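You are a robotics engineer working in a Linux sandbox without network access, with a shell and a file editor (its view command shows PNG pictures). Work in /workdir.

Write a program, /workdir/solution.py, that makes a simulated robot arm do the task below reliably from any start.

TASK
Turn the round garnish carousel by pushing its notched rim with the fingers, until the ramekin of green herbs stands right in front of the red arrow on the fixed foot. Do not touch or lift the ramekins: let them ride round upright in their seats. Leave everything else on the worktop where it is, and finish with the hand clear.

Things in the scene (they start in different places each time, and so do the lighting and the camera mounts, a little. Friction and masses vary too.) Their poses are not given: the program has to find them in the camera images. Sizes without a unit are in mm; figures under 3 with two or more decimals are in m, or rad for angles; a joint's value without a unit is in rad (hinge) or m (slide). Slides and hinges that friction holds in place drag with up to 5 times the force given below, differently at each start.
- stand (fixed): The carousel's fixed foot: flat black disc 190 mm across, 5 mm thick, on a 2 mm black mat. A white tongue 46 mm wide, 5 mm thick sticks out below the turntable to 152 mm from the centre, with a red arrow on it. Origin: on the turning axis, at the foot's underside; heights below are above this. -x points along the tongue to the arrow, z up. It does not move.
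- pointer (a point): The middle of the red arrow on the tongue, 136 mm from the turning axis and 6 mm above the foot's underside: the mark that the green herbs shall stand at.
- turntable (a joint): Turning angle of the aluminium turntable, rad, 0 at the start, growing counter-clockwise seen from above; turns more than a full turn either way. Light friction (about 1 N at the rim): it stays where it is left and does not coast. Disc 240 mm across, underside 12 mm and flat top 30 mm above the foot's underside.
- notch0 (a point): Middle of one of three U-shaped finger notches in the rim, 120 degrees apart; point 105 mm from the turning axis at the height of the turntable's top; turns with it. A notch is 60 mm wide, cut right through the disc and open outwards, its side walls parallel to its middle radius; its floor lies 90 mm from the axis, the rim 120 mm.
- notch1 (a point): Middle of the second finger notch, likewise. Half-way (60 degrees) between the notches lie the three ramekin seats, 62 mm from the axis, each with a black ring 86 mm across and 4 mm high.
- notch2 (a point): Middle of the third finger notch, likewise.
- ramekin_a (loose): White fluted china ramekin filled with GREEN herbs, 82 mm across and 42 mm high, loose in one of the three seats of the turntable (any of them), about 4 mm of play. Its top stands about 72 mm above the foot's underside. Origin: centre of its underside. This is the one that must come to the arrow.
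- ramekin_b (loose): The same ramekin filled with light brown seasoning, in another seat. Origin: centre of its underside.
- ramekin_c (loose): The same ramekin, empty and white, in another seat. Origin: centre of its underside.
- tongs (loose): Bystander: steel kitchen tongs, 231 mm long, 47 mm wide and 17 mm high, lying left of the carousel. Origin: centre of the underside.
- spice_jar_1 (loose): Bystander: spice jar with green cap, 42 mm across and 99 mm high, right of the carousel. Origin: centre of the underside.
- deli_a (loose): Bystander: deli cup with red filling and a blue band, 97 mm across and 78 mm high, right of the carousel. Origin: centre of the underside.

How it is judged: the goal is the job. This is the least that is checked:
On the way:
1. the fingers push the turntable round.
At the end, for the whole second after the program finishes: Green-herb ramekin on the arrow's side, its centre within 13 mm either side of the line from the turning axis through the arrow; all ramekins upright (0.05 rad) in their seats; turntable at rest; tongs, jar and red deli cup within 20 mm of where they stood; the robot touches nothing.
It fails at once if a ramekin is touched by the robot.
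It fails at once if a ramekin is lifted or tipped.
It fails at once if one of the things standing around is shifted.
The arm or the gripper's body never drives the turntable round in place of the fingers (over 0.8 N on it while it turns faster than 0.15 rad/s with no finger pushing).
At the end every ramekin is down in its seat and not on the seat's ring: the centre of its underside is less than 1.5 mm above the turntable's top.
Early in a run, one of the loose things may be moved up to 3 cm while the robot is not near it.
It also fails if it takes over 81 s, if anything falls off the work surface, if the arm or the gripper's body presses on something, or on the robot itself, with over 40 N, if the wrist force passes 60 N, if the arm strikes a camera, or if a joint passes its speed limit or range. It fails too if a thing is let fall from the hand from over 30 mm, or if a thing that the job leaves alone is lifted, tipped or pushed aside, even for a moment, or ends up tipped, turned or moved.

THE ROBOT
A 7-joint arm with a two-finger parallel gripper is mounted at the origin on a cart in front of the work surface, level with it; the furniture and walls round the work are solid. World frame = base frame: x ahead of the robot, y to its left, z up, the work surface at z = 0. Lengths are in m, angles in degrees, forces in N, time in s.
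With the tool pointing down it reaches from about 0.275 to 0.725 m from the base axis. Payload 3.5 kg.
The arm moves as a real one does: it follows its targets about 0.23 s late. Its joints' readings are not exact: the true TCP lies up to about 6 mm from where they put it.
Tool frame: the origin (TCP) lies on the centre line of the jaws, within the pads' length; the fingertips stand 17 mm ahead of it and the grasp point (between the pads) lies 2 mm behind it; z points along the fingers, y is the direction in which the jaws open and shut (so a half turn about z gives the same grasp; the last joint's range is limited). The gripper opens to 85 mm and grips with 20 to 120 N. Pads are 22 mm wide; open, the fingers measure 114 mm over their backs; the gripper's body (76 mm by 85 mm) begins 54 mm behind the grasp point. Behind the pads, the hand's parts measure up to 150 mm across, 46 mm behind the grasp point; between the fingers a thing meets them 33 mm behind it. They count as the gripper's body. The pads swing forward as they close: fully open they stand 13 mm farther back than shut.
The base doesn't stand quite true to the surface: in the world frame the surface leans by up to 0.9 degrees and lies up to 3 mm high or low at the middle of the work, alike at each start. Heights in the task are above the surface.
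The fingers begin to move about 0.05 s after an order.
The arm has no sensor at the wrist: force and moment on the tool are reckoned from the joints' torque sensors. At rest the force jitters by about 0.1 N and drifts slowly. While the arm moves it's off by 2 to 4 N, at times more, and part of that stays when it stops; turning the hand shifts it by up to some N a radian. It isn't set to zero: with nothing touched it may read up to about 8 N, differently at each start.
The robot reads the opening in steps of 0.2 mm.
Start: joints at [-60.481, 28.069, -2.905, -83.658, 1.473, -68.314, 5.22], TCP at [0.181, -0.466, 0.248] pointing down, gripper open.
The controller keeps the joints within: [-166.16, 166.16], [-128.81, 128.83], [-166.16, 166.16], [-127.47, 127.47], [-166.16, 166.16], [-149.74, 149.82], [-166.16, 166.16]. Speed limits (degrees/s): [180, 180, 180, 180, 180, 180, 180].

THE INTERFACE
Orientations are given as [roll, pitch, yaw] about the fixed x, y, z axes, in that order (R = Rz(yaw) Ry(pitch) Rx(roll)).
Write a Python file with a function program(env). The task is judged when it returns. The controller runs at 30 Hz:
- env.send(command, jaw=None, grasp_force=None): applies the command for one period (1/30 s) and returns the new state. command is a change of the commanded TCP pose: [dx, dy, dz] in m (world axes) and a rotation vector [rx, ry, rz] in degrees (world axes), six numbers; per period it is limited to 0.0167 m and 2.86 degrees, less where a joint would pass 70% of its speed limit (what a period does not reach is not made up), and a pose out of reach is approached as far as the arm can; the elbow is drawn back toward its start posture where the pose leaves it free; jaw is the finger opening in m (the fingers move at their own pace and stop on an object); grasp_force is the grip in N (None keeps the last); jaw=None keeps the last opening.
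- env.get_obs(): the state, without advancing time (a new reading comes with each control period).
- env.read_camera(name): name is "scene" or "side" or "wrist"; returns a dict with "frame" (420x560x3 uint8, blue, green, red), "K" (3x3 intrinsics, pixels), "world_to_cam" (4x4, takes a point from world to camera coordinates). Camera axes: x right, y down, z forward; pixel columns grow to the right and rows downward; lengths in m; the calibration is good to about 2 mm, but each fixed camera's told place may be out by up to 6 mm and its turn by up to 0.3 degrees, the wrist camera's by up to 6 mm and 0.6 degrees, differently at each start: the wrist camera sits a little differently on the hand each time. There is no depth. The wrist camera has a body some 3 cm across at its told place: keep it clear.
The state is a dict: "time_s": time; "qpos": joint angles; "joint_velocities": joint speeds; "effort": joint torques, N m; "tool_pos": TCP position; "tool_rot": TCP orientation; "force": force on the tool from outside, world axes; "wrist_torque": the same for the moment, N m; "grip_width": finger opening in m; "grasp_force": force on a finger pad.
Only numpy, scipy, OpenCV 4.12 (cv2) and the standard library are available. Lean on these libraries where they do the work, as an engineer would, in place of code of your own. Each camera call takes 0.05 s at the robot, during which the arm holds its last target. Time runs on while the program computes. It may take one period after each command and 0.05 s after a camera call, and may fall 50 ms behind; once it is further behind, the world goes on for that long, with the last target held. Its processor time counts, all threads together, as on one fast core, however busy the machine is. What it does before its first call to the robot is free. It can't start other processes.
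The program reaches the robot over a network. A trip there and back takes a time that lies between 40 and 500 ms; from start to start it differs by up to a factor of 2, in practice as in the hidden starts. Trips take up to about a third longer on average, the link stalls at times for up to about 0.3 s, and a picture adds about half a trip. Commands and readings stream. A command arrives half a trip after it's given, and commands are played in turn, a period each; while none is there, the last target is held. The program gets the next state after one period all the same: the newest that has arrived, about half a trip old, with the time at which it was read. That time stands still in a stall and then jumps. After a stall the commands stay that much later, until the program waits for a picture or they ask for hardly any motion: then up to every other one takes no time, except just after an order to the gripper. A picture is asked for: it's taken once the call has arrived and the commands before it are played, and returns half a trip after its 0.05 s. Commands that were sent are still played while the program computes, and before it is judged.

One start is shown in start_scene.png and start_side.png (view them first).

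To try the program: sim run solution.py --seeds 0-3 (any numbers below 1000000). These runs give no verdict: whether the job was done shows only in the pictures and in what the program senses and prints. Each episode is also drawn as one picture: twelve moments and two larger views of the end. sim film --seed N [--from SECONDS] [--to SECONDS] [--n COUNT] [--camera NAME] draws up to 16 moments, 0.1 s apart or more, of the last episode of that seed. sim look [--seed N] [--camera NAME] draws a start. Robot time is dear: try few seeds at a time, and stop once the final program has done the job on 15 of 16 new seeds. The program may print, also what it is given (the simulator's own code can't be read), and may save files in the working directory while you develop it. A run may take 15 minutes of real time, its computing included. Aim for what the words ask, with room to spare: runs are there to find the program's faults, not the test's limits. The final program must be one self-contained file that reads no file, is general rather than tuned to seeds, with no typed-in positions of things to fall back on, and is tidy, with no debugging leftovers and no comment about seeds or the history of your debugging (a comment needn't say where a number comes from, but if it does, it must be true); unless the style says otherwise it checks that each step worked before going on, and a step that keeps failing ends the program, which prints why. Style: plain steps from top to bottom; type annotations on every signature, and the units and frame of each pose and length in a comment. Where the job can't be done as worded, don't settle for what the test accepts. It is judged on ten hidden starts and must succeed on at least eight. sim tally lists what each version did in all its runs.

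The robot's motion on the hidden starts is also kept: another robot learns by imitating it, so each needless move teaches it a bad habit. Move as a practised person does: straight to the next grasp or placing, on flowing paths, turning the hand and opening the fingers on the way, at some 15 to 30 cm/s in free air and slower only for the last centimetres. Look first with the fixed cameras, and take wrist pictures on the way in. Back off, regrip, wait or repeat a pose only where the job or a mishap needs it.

View /workdir/start_scene.png

View /workdir/start_side.png

```bash
cd /workdir; ls -la; sim --help; sim run --help; sim look --help; sim film --help; python3 -V; nproc
```

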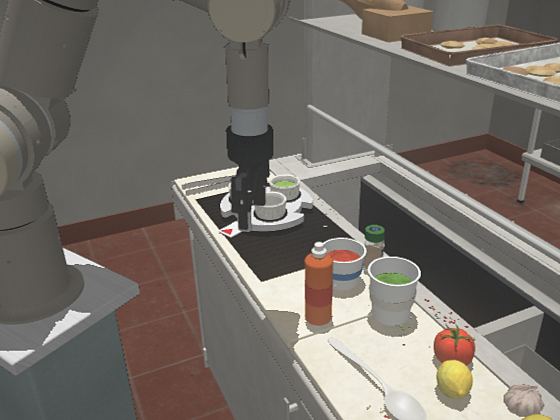

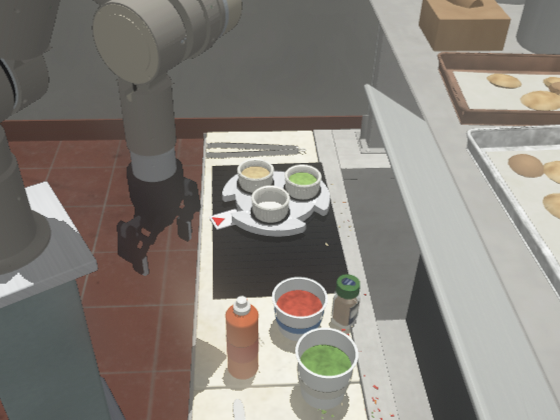

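```text
total 608
drwxr-xr-x  3 agent agent   4096 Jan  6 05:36 .
drwxr-xr-x 23 root  root    4096 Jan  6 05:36 ..
drwxr-xr-x  2 agent agent   4096 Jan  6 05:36 pics
-rw-r--r--  1 agent agent 338891 Jan  1  1970 start_scene.png
-rw-r--r--  1 agent agent 266635 Jan  1  1970 start_side.png
usage: sim [-h] {run,look,film,tally} ...

positional arguments:
  {run,look,film,tally}

options:
  -h, --help            show this help message and exit
usage: sim run [-h] [--seeds SEEDS] [--film] program

positional arguments:
  program

options:
  -h, --help     show this help message and exit
  --seeds SEEDS
  --film
usage: sim look [-h] [--seed SEED] [--camera CAMERA]

options:
  -h, --help       show this help message and exit
  --seed SEED
  --camera CAMERA
usage: sim film [-h] [--seed SEED] [--from START] [--to STOP] [--n N]
                [--camera CAMERA]

options:
  -h, --help       show this help message and exit
  --seed SEED
  --from START
  --to STOP
  --n N
  --camera CAMERA
Python 3.13.15
4
```

```bash
cd /workdir; mkdir -p data; cat > probe.py <<'E'
import numpy as np, pickle, time
def program(env):
    d={n:env.read_camera(n) for n in ("scene","side","wrist")}
    d['obs']=env.get_obs()
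    np.set_printoptions(precision=4,suppress=True)
    for n in ("scene","side","wrist"):
        print(n,d[n]['K'].ravel(),'\n',np.linalg.inv(d[n]['world_to_cam']), list(d[n]))
    print(d['obs'])
    fn=f"data/p_{abs(d['side']['world_to_cam'][0,3]):.6f}.pkl"; print(fn)
    pickle.dump(d,open(fn,'wb'))
E
sim run probe.py --seeds 0-5; ls data pics
```

```text
seed 0: ran (3.03 s)
  peaks (forces smoothed over 0.04 s; joint_speed as a share of its limit): {'wrist_N': 0.25, 'joint_speed': 0.0}
  printed:
    scene [569.334    0.     280.9635   0.     569.334  209.2997   0.       0.
       1.    ] 
     [[ 0.5993 -0.4009  0.6929 -0.4665]
     [-0.7994 -0.2536  0.5447 -1.0326]
     [-0.0426 -0.8803 -0.4725  0.7018]
     [ 0.      0.      0.      1.    ]] ['frame', 'K', 'world_to_cam']
    side [633.2053   0.     276.0147   0.     633.2053 206.2741   0.       0.
       1.    ] 
     [[ 0.806  -0.386   0.4487 -0.0917]
     [-0.5909 -0.4817  0.6471 -1.1255]
     [-0.0337 -0.7867 -0.6164  0.8592]
     [ 0.      0.      0.      1.    ]] ['frame', 'K', 'world_to_cam']
    wrist [379.5658   0.     281.8346   0.     379.5658 216.4324   0.       0.
       1.    ] 
     [[-0.9323 -0.3461 -0.1049  0.1899]
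     [-0.3617  0.8918  0.2719 -0.5361]
     [-0.0005  0.2915 -0.9566  0.3661]
     [ 0.      0.      0.      1.    ]] ['frame', 'K', 'world_to_cam']
    {'time_s': 1.55, 'qpos': array([-60.4835,  28.5102,  -2.8111, -84.0288,   1.5294, -68.3126,
             5.2197]), 'joint_velocities': array([-0.1344,  0.0041, -0.0019,  0.0286, -0.1491,  0.0595, -0.1436]), 'effort': array([ -1.8296, -66.8538,  -9.1649,  25.2887,  -3.3335,   0.5103,
             0.1185]), 'tool_pos': array([ 0.18  , -0.4625,  0.2423]), 'tool_rot': array([179.997 ,   0.8193, -68.7583]), 'force': array([ 2.616 ,  2.7138, -5.7151]), 'wrist_torque': array([ 0.4435, -0.1802,  0.1032]), 'grasp_force': 0.0, 'grip_width': 0.085324}
    data/p_0.562240.pkl
seed 1: ran (2.85 s)
  peaks (forces smoothed over 0.04 s; joint_speed as a share of its limit): {'wrist_N': 0.25, 'joint_speed': 0.0}
  printed:
    scene [569.334    0.     280.9635   0.     569.334  209.2997   0.       0.
       1.    ] 
     [[ 0.608  -0.3822  0.6959 -0.4503]
     [-0.7937 -0.2738  0.5432 -1.0142]
     [-0.0171 -0.8826 -0.4698  0.7044]
     [ 0.      0.      0.      1.    ]] ['frame', 'K', 'world_to_cam']
    side [633.2053   0.     276.0147   0.     633.2053 206.2741   0.       0.
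       1.    ] 
     [[ 0.814  -0.3869  0.4333 -0.0738]
     [-0.5804 -0.5131  0.6323 -1.1207]
     [-0.0224 -0.7662 -0.6422  0.8822]
     [ 0.      0.      0.      1.    ]] ['frame', 'K', 'world_to_cam']
    wrist [379.5658   0.     281.8346   0.     379.5658 216.4324   0.       0.
       1.    ] 
     [[-0.9323 -0.3461 -0.1049  0.1899]
     [-0.3617  0.8918  0.2719 -0.5361]
     [-0.0005  0.2915 -0.9566  0.3661]
     [ 0.      0.      0.      1.    ]] ['frame', 'K', 'world_to_cam']
    {'time_s': 1.3833, 'qpos': array([-60.4836,  28.5102,  -2.8111, -84.0287,   1.5295, -68.3125,
             5.2197]), 'joint_velocities': array([ 0.0492, -0.007 ,  0.0152, -0.1244, -0.0552,  0.0853, -0.0826]), 'effort': array([  0.9908, -64.6273,  -6.7235,  22.0994,  -1.5611,  -0.7391,
            -0.0575]), 'tool_pos': array([ 0.18  , -0.4625,  0.2423]), 'tool_rot': array([179.9972,   0.8191, -68.7585]), 'force': array([-0.3985, -4.359 , -1.2745]), 'wrist_torque': array([-0.0098,  0.0266, -0.0633]), 'grasp_force': 0.0, 'grip_width': 0.085324}
    data/p_0.570673.pkl
seed 2: ran (3.14 s)
  peaks (forces smoothed over 0.04 s; joint_speed as a share of its limit): {'wrist_N': 0.25, 'joint_speed': 0.0}
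  printed:
    scene [569.334    0.     280.9635   0.     569.334  209.2997   0.       0.
       1.    ] 
     [[ 0.6103 -0.3826  0.6936 -0.471 ]
     [-0.7921 -0.2828  0.5409 -1.033 ]
     [-0.0108 -0.8796 -0.4757  0.7105]
     [ 0.      0.      0.      1.    ]] ['frame', 'K', 'world_to_cam']
    side [633.2053   0.     276.0147   0.     633.2053 206.2741   0.       0.
       1.    ] 
     [[ 0.8181 -0.3698  0.4405 -0.0688]
     [-0.5743 -0.4857  0.659  -1.1257]
     [-0.0298 -0.7921 -0.6097  0.8772]
     [ 0.      0.      0.      1.    ]] ['frame', 'K', 'world_to_cam']
    wrist [379.5658   0.     281.8346   0.     379.5658 216.4324   0.       0.
       1.    ] 
     [[-0.9323 -0.3461 -0.1049  0.1899]
     [-0.3617  0.8918  0.2719 -0.5361]
     [-0.0005  0.2915 -0.9566  0.3661]
     [ 0.      0.      0.      1.    ]] ['frame', 'K', 'world_to_cam']
    {'time_s': 1.625, 'qpos': array([-60.4833,  28.5103,  -2.8108, -84.0288,   1.5294, -68.3124,
             5.2196]), 'joint_velocities': array([-0.0768, -0.0608,  0.0825,  0.0181,  0.1151, -0.2046,  0.0858]), 'effort': array([ -0.0171, -66.3509,  -7.8553,  24.0415,  -2.5907,  -0.2908,
             0.0886]), 'tool_pos': array([ 0.18  , -0.4625,  0.2423]), 'tool_rot': array([179.9971,   0.8192, -68.758 ]), 'force': array([ 0.1466, -1.2433, -5.1948]), 'wrist_torque': array([ 0.1598, -0.3637,  0.0925]), 'grasp_force': 0.0, 'grip_width': 0.085324}
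    data/p_0.564132.pkl
seed 3: ran (3.01 s)
  peaks (forces smoothed over 0.04 s; joint_speed as a share of its limit): {'wrist_N': 0.25, 'joint_speed': 0.0}
  printed:
    scene [569.334    0.     280.9635   0.     569.334  209.2997   0.       0.
       1.    ] 
     [[ 0.6303 -0.3598  0.688  -0.4614]
     [-0.7763 -0.3042  0.5521 -1.0213]
     [ 0.0107 -0.8821 -0.471   0.7147]
     [ 0.      0.      0.      1.    ]] ['frame', 'K', 'world_to_cam']
    side [633.2053   0.     276.0147   0.     633.2053 206.2741   0.       0.
       1.    ] 
     [[ 0.827  -0.3414  0.4466 -0.0919]
     [-0.562  -0.5177  0.6451 -1.1281]
     [ 0.0109 -0.7845 -0.6201  0.8742]
     [ 0.      0.      0.      1.    ]] ['frame', 'K', 'world_to_cam']
    wrist [379.5658   0.     281.8346   0.     379.5658 216.4324   0.       0.
       1.    ] 
     [[-0.9323 -0.3461 -0.1049  0.1899]
     [-0.3617  0.8918  0.2719 -0.5361]
     [-0.0005  0.2915 -0.9566  0.3661]
     [ 0.      0.      0.      1.    ]] ['frame', 'K', 'world_to_cam']
    {'time_s': 1.525, 'qpos': array([-60.4837,  28.51  ,  -2.8111, -84.0286,   1.5293, -68.3126,
             5.2198]), 'joint_velocities': array([-0.1301,  0.1017, -0.0185, -0.0702, -0.0011, -0.0101, -0.0457]), 'effort': array([ -0.895 , -62.8523,  -7.7228,  22.1035,  -2.1605,  -0.1837,
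             0.0649]), 'tool_pos': array([ 0.18  , -0.4625,  0.2423]), 'tool_rot': array([179.997 ,   0.819 , -68.7587]), 'force': array([1.4809, 0.3182, 1.8206]), 'wrist_torque': array([-0.0403, -0.1014,  0.0622]), 'grasp_force': 0.0, 'grip_width': 0.085324}
    data/p_0.567607.pkl
seed 4: ran (2.68 s)
  peaks (forces smoothed over 0.04 s; joint_speed as a share of its limit): {'wrist_N': 0.25, 'joint_speed': 0.0}
  printed:
    scene [569.334    0.     280.9635   0.     569.334  209.2997   0.       0.
       1.    ] 
     [[ 0.6063 -0.3957  0.6898 -0.4548]
     [-0.7951 -0.2916  0.5317 -1.0106]
     [-0.0093 -0.8709 -0.4914  0.7262]
     [ 0.      0.      0.      1.    ]] ['frame', 'K', 'world_to_cam']
    side [633.2053   0.     276.0147   0.     633.2053 206.2741   0.       0.
       1.    ] 
     [[ 0.8153 -0.3598  0.4537 -0.0848]
     [-0.579  -0.5091  0.6368 -1.1194]
     [ 0.0019 -0.7819 -0.6234  0.8829]
     [ 0.      0.      0.      1.    ]] ['frame', 'K', 'world_to_cam']
    wrist [379.5658   0.     281.8346   0.     379.5658 216.4324   0.       0.
       1.    ] 
     [[-0.9323 -0.3461 -0.1049  0.1899]
     [-0.3617  0.8918  0.2719 -0.5361]
     [-0.0005  0.2915 -0.9566  0.3661]
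     [ 0.      0.      0.      1.    ]] ['frame', 'K', 'world_to_cam']
    {'time_s': 1.2083, 'qpos': array([-60.4836,  28.5101,  -2.8112, -84.0285,   1.5293, -68.3126,
             5.2198]), 'joint_velocities': array([ 0.0366, -0.1094, -0.0606,  0.083 ,  0.0344,  0.0425,  0.1596]), 'effort': array([  2.4538, -64.592 ,  -4.5989,  24.0528,  -0.4183,   0.4531,
             0.2197]), 'tool_pos': array([ 0.18  , -0.4625,  0.2423]), 'tool_rot': array([179.997 ,   0.8188, -68.7586]), 'force': array([-5.4549, -0.9168, -1.3511]), 'wrist_torque': array([-0.175 ,  0.7479,  0.2344]), 'grasp_force': 0.0, 'grip_width': 0.085324}
    data/p_0.580690.pkl
seed 5: ran (2.57 s)
  peaks (forces smoothed over 0.04 s; joint_speed as a share of its limit): {'wrist_N': 0.25, 'joint_speed': 0.0}
  printed:
    scene [569.334    0.     280.9635   0.     569.334  209.2997   0.       0.
       1.    ] 
     [[ 0.5975 -0.3797  0.7063 -0.4596]
     [-0.8015 -0.255   0.5409 -1.0049]
     [-0.0253 -0.8893 -0.4567  0.7032]
     [ 0.      0.      0.      1.    ]] ['frame', 'K', 'world_to_cam']
    side [633.2053   0.     276.0147   0.     633.2053 206.2741   0.       0.
       1.    ] 
     [[ 0.8312 -0.363   0.4211 -0.0631]
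     [-0.5551 -0.4991  0.6654 -1.1308]
     [-0.0314 -0.7869 -0.6163  0.8679]
     [ 0.      0.      0.      1.    ]] ['frame', 'K', 'world_to_cam']
    wrist [379.5658   0.     281.8346   0.     379.5658 216.4324   0.       0.
       1.    ] 
     [[-0.9323 -0.3461 -0.1049  0.1899]
     [-0.3617  0.8918  0.2719 -0.5361]
     [-0.0005  0.2915 -0.9566  0.3661]
     [ 0.      0.      0.      1.    ]] ['frame', 'K', 'world_to_cam']
    {'time_s': 1.1417, 'qpos': array([-60.4832,  28.5104,  -2.8106, -84.029 ,   1.5295, -68.3125,
             5.2197]), 'joint_velocities': array([-0.0587,  0.1112, -0.2413, -0.1753,  0.1448,  0.1204,  0.0784]), 'effort': array([  1.2808, -63.2231,  -6.0986,  20.552 ,  -1.0575,  -2.2025,
            -0.5193]), 'tool_pos': array([ 0.18  , -0.4625,  0.2423]), 'tool_rot': array([179.9973,   0.8197, -68.7577]), 'force': array([-0.0665, -4.5325, -1.0942]), 'wrist_torque': array([-1.5947,  0.0914, -0.5229]), 'grasp_force': 0.0, 'grip_width': 0.085324}
    data/p_0.548059.pkl
6 run
data:
p_0.548059.pkl
p_0.562240.pkl
p_0.564132.pkl
p_0.567607.pkl
p_0.570673.pkl
p_0.580690.pkl

pics:
```

```bash
cd /workdir; i=0; for f in 562240 570673 564132 567607 580690 548059; do mv data/p_0.$f.pkl data/s$i.pkl; i=$((i+1)); done
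cat > v.py <<'E'
import pickle,cv2,numpy as np
def rect(c,z,x0=.25,x1=.85,y0=-.45,y1=.35,res=.001):
    P=c['K']@c['world_to_cam'][:3]
    A=np.array([[res,0,x0],[0,-res,y1],[0,0,z],[0,0,1]])
    return cv2.warpPerspective(c['frame'],P@A,(int((x1-x0)/res),int((y1-y0)/res)),flags=cv2.INTER_CUBIC|cv2.WARP_INVERSE_MAP)
if __name__=='__main__':
  D=[pickle.load(open(f'data/s{i}.pkl','rb')) for i in range(6)]
  g=lambda L:np.vstack([np.hstack(L[:3]),np.hstack(L[3:])])
  cv2.imwrite('a.png',g([cv2.resize(d['side']['frame'][100:310,160:400],None,fx=2.6,fy=2.6,interpolation=cv2.INTER_CUBIC) for d in D]))
  cv2.imwrite('b.png',g([rect(d['side'],.0) for d in D]))
  cv2.imwrite('c.png',g([D[i][n]['frame'] for i in (1,3) for n in('scene','side','wrist')]))
E
python3 v.py; ls -R pics .
```

View /workdir/a.png

View /workdir/b.png

View /workdir/c.png

```text
.:
a.png
b.png
c.png
data
pics
probe.py
start_scene.png
start_side.png
v.py

./data:
s0.pkl
s1.pkl
s2.pkl
s3.pkl
s4.pkl
s5.pkl

./pics:

pics:
```

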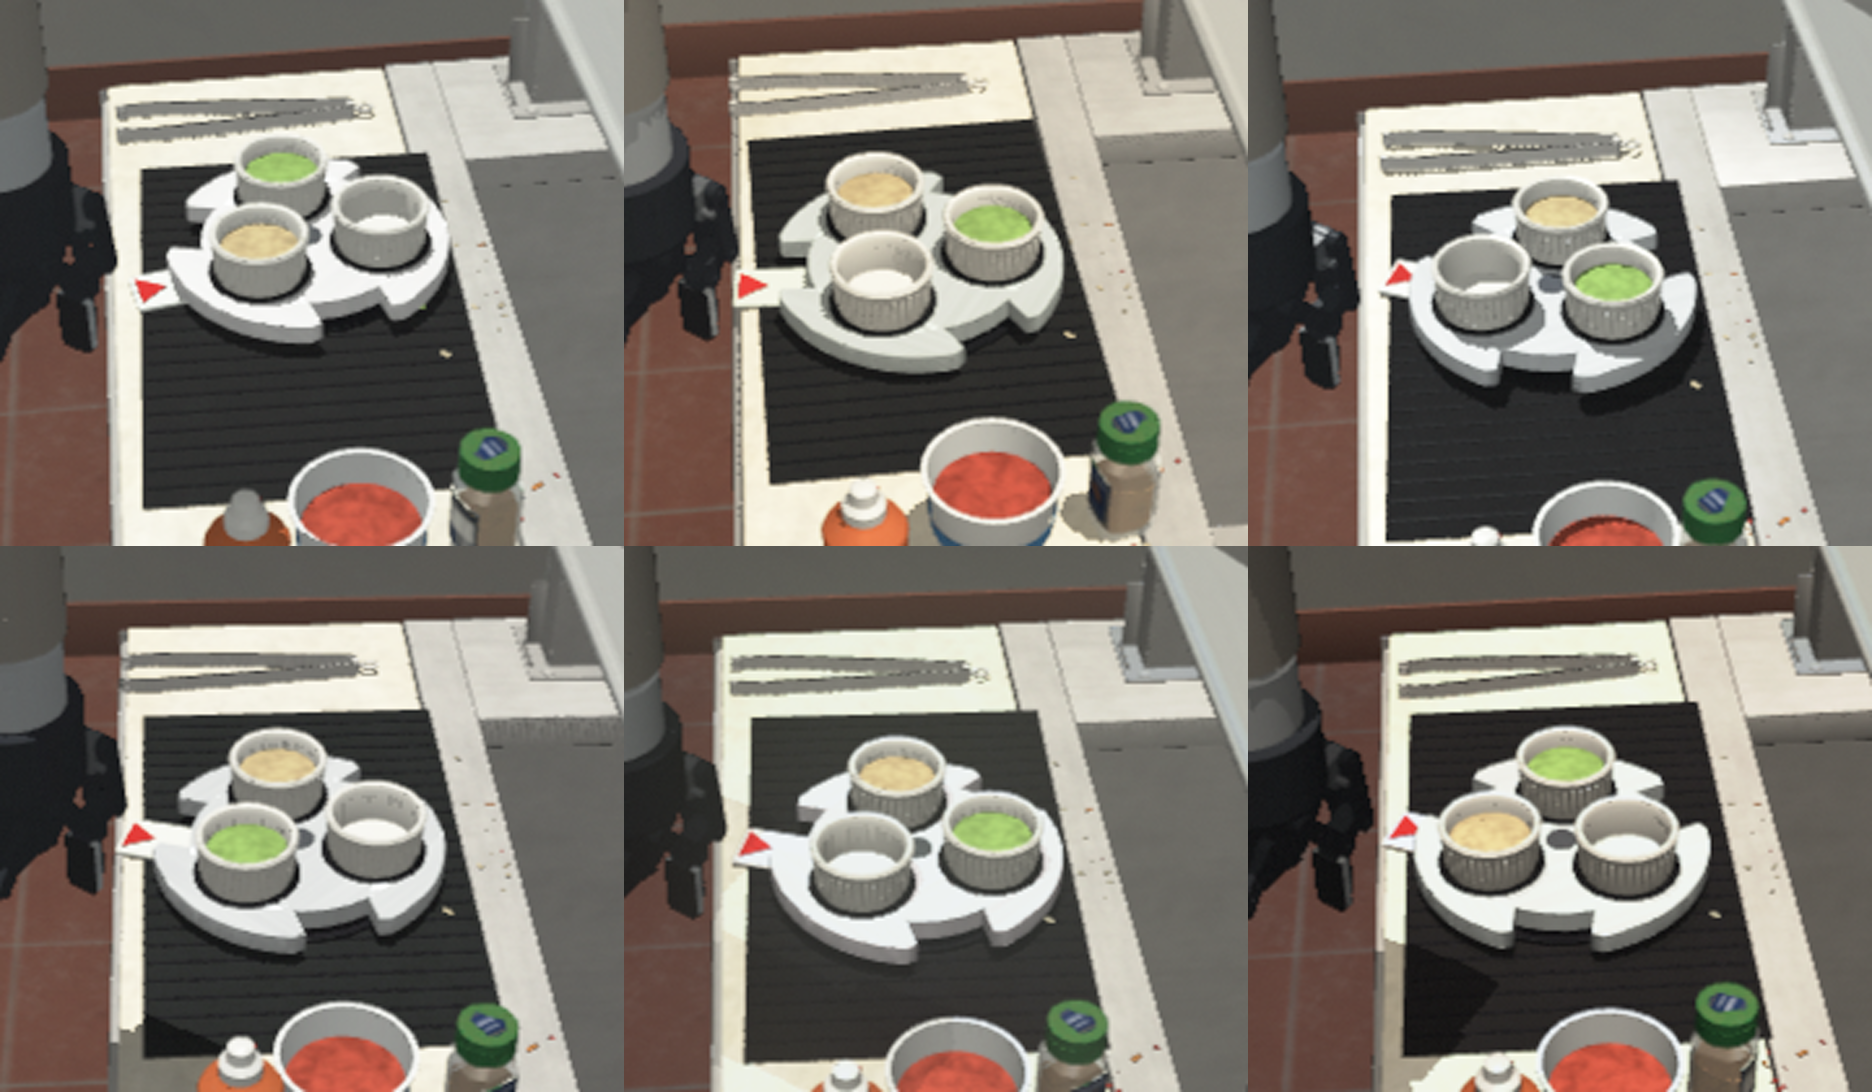

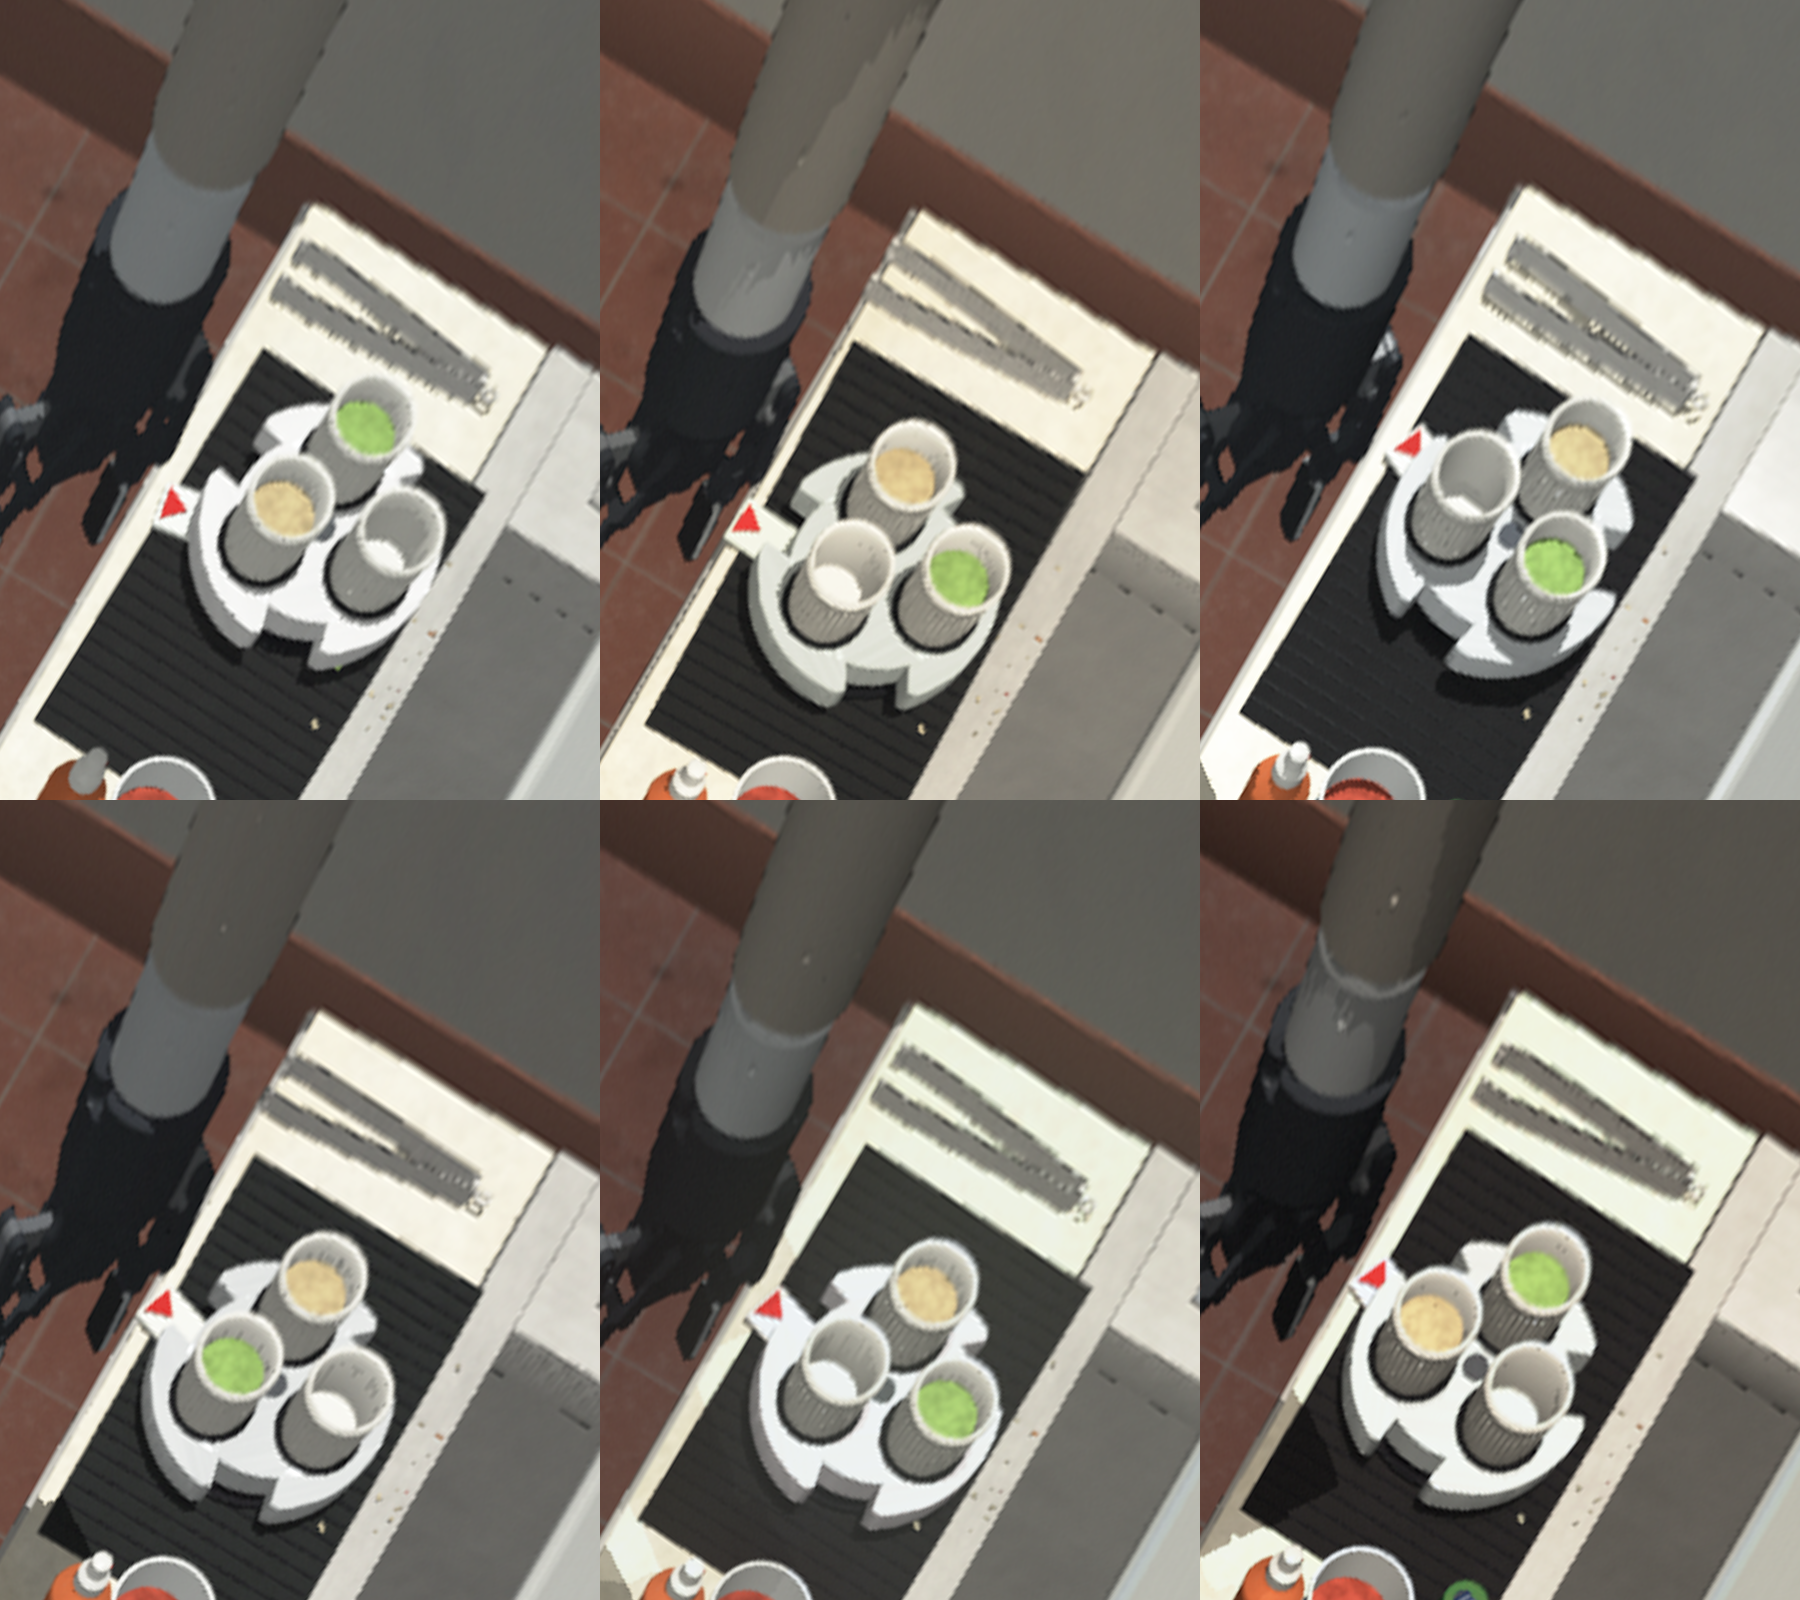

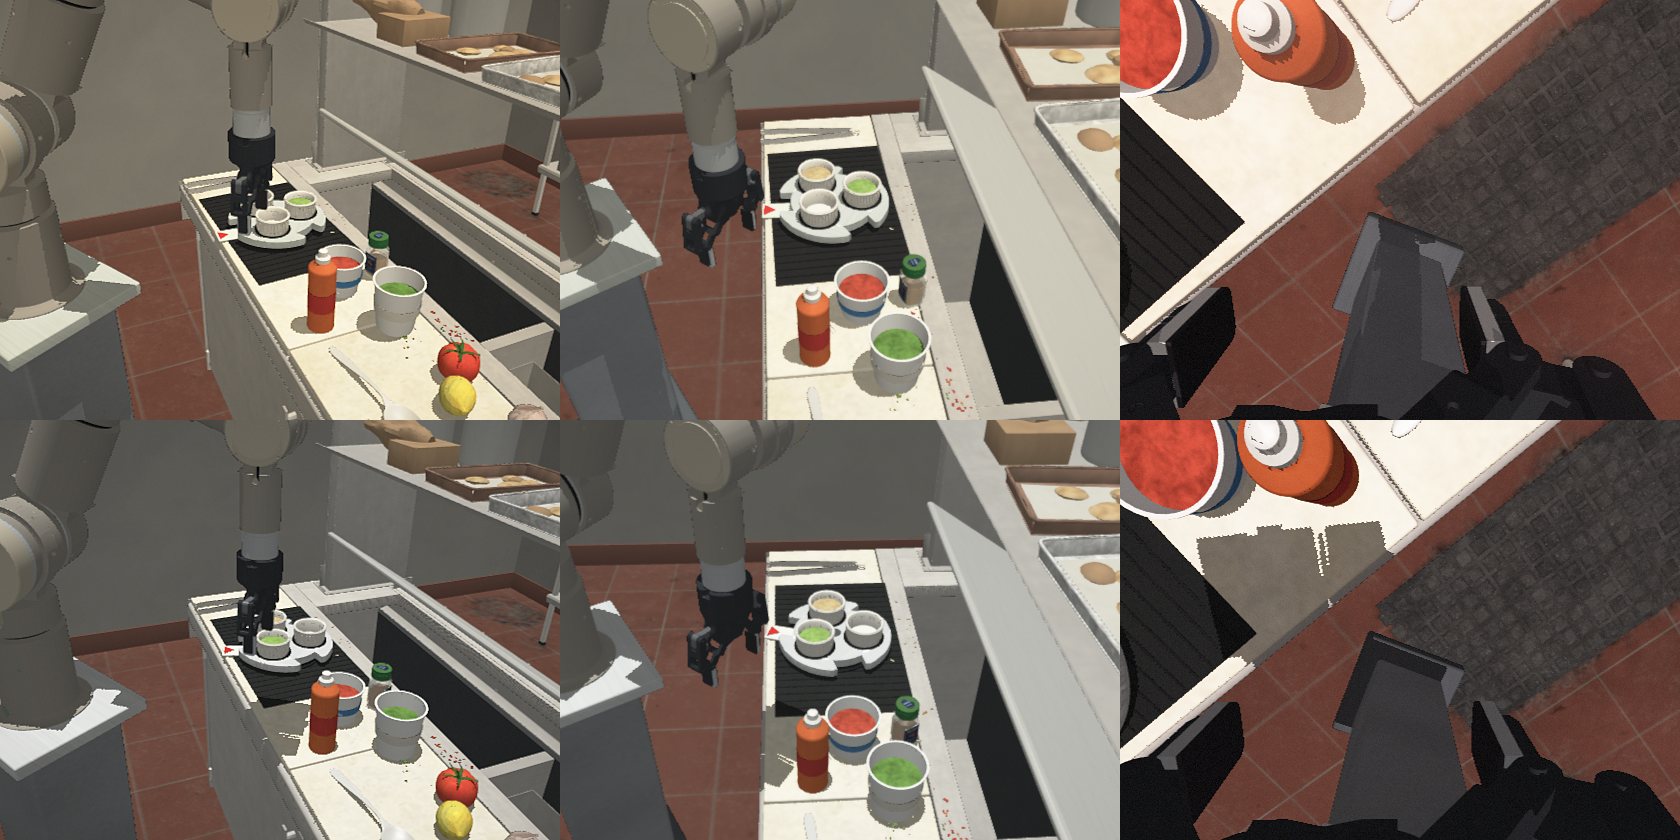

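```bash
cd /workdir; cat > v2.py <<'E'
import pickle,cv2,numpy as np
from scipy.spatial.transform import Rotation as R
np.set_printoptions(precision=4,suppress=True)
D=[pickle.load(open(f'data/s{i}.pkl','rb')) for i in range(6)]
P=lambda c:c['K']@c['world_to_cam'][:3]
d=D[1]
for n,a,b in [('lid',(323,111),(365,67)),('bottle',(322,251),(252,288)),('jar',(379,236),(354,260)),('cup',(342,256),(301,277))]:
    X=cv2.triangulatePoints(P(d['scene']),P(d['side']),np.array(a,float),np.array(b,float)); print(n,(X[:3]/X[3]).ravel())
L=[]
for d in D:
    o=d['obs'];T=np.eye(4);T[:3,:3]=R.from_euler('xyz',o['tool_rot'],degrees=True).as_matrix();T[:3,3]=o['tool_pos']
    M=d['wrist']['world_to_cam']@T
    im=cv2.resize((255*(d['wrist']['frame']/255)**.6).astype('uint8'),None,fx=3,fy=3,interpolation=cv2.INTER_NEAREST)
    for x in(-.011,.011):
      for y in(-.0427,.0427):
        for z in (.004,-.0335):
          p=d['wrist']['K']@(M@[x,y,z,1])[:3];p=p[:2]/p[2];cv2.circle(im,tuple(int(v) for v in p*3+1),2,(0,255,0),-1)
    L.append(np.hstack([im[780:1230,:450],im[780:1230,930:1380]]))
print(np.linalg.inv(M))
cv2.imwrite('a.png',np.vstack([np.hstack(L[i:i+2]) for i in(0,2,4)]))
E
python3 v2.py
```

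View /workdir/a.png

```text
lid [ 0.8367 -0.1658  0.1961]
bottle [ 0.2701 -0.5448  0.1608]
jar [ 0.4845 -0.5439  0.0904]
cup [ 0.3932 -0.5102  0.0758]
[[-0.0007 -0.9607 -0.2778  0.0704]
 [ 1.     -0.0005 -0.0008  0.0175]
 [ 0.0006 -0.2778  0.9607 -0.1248]
 [ 0.      0.      0.      1.    ]]
```

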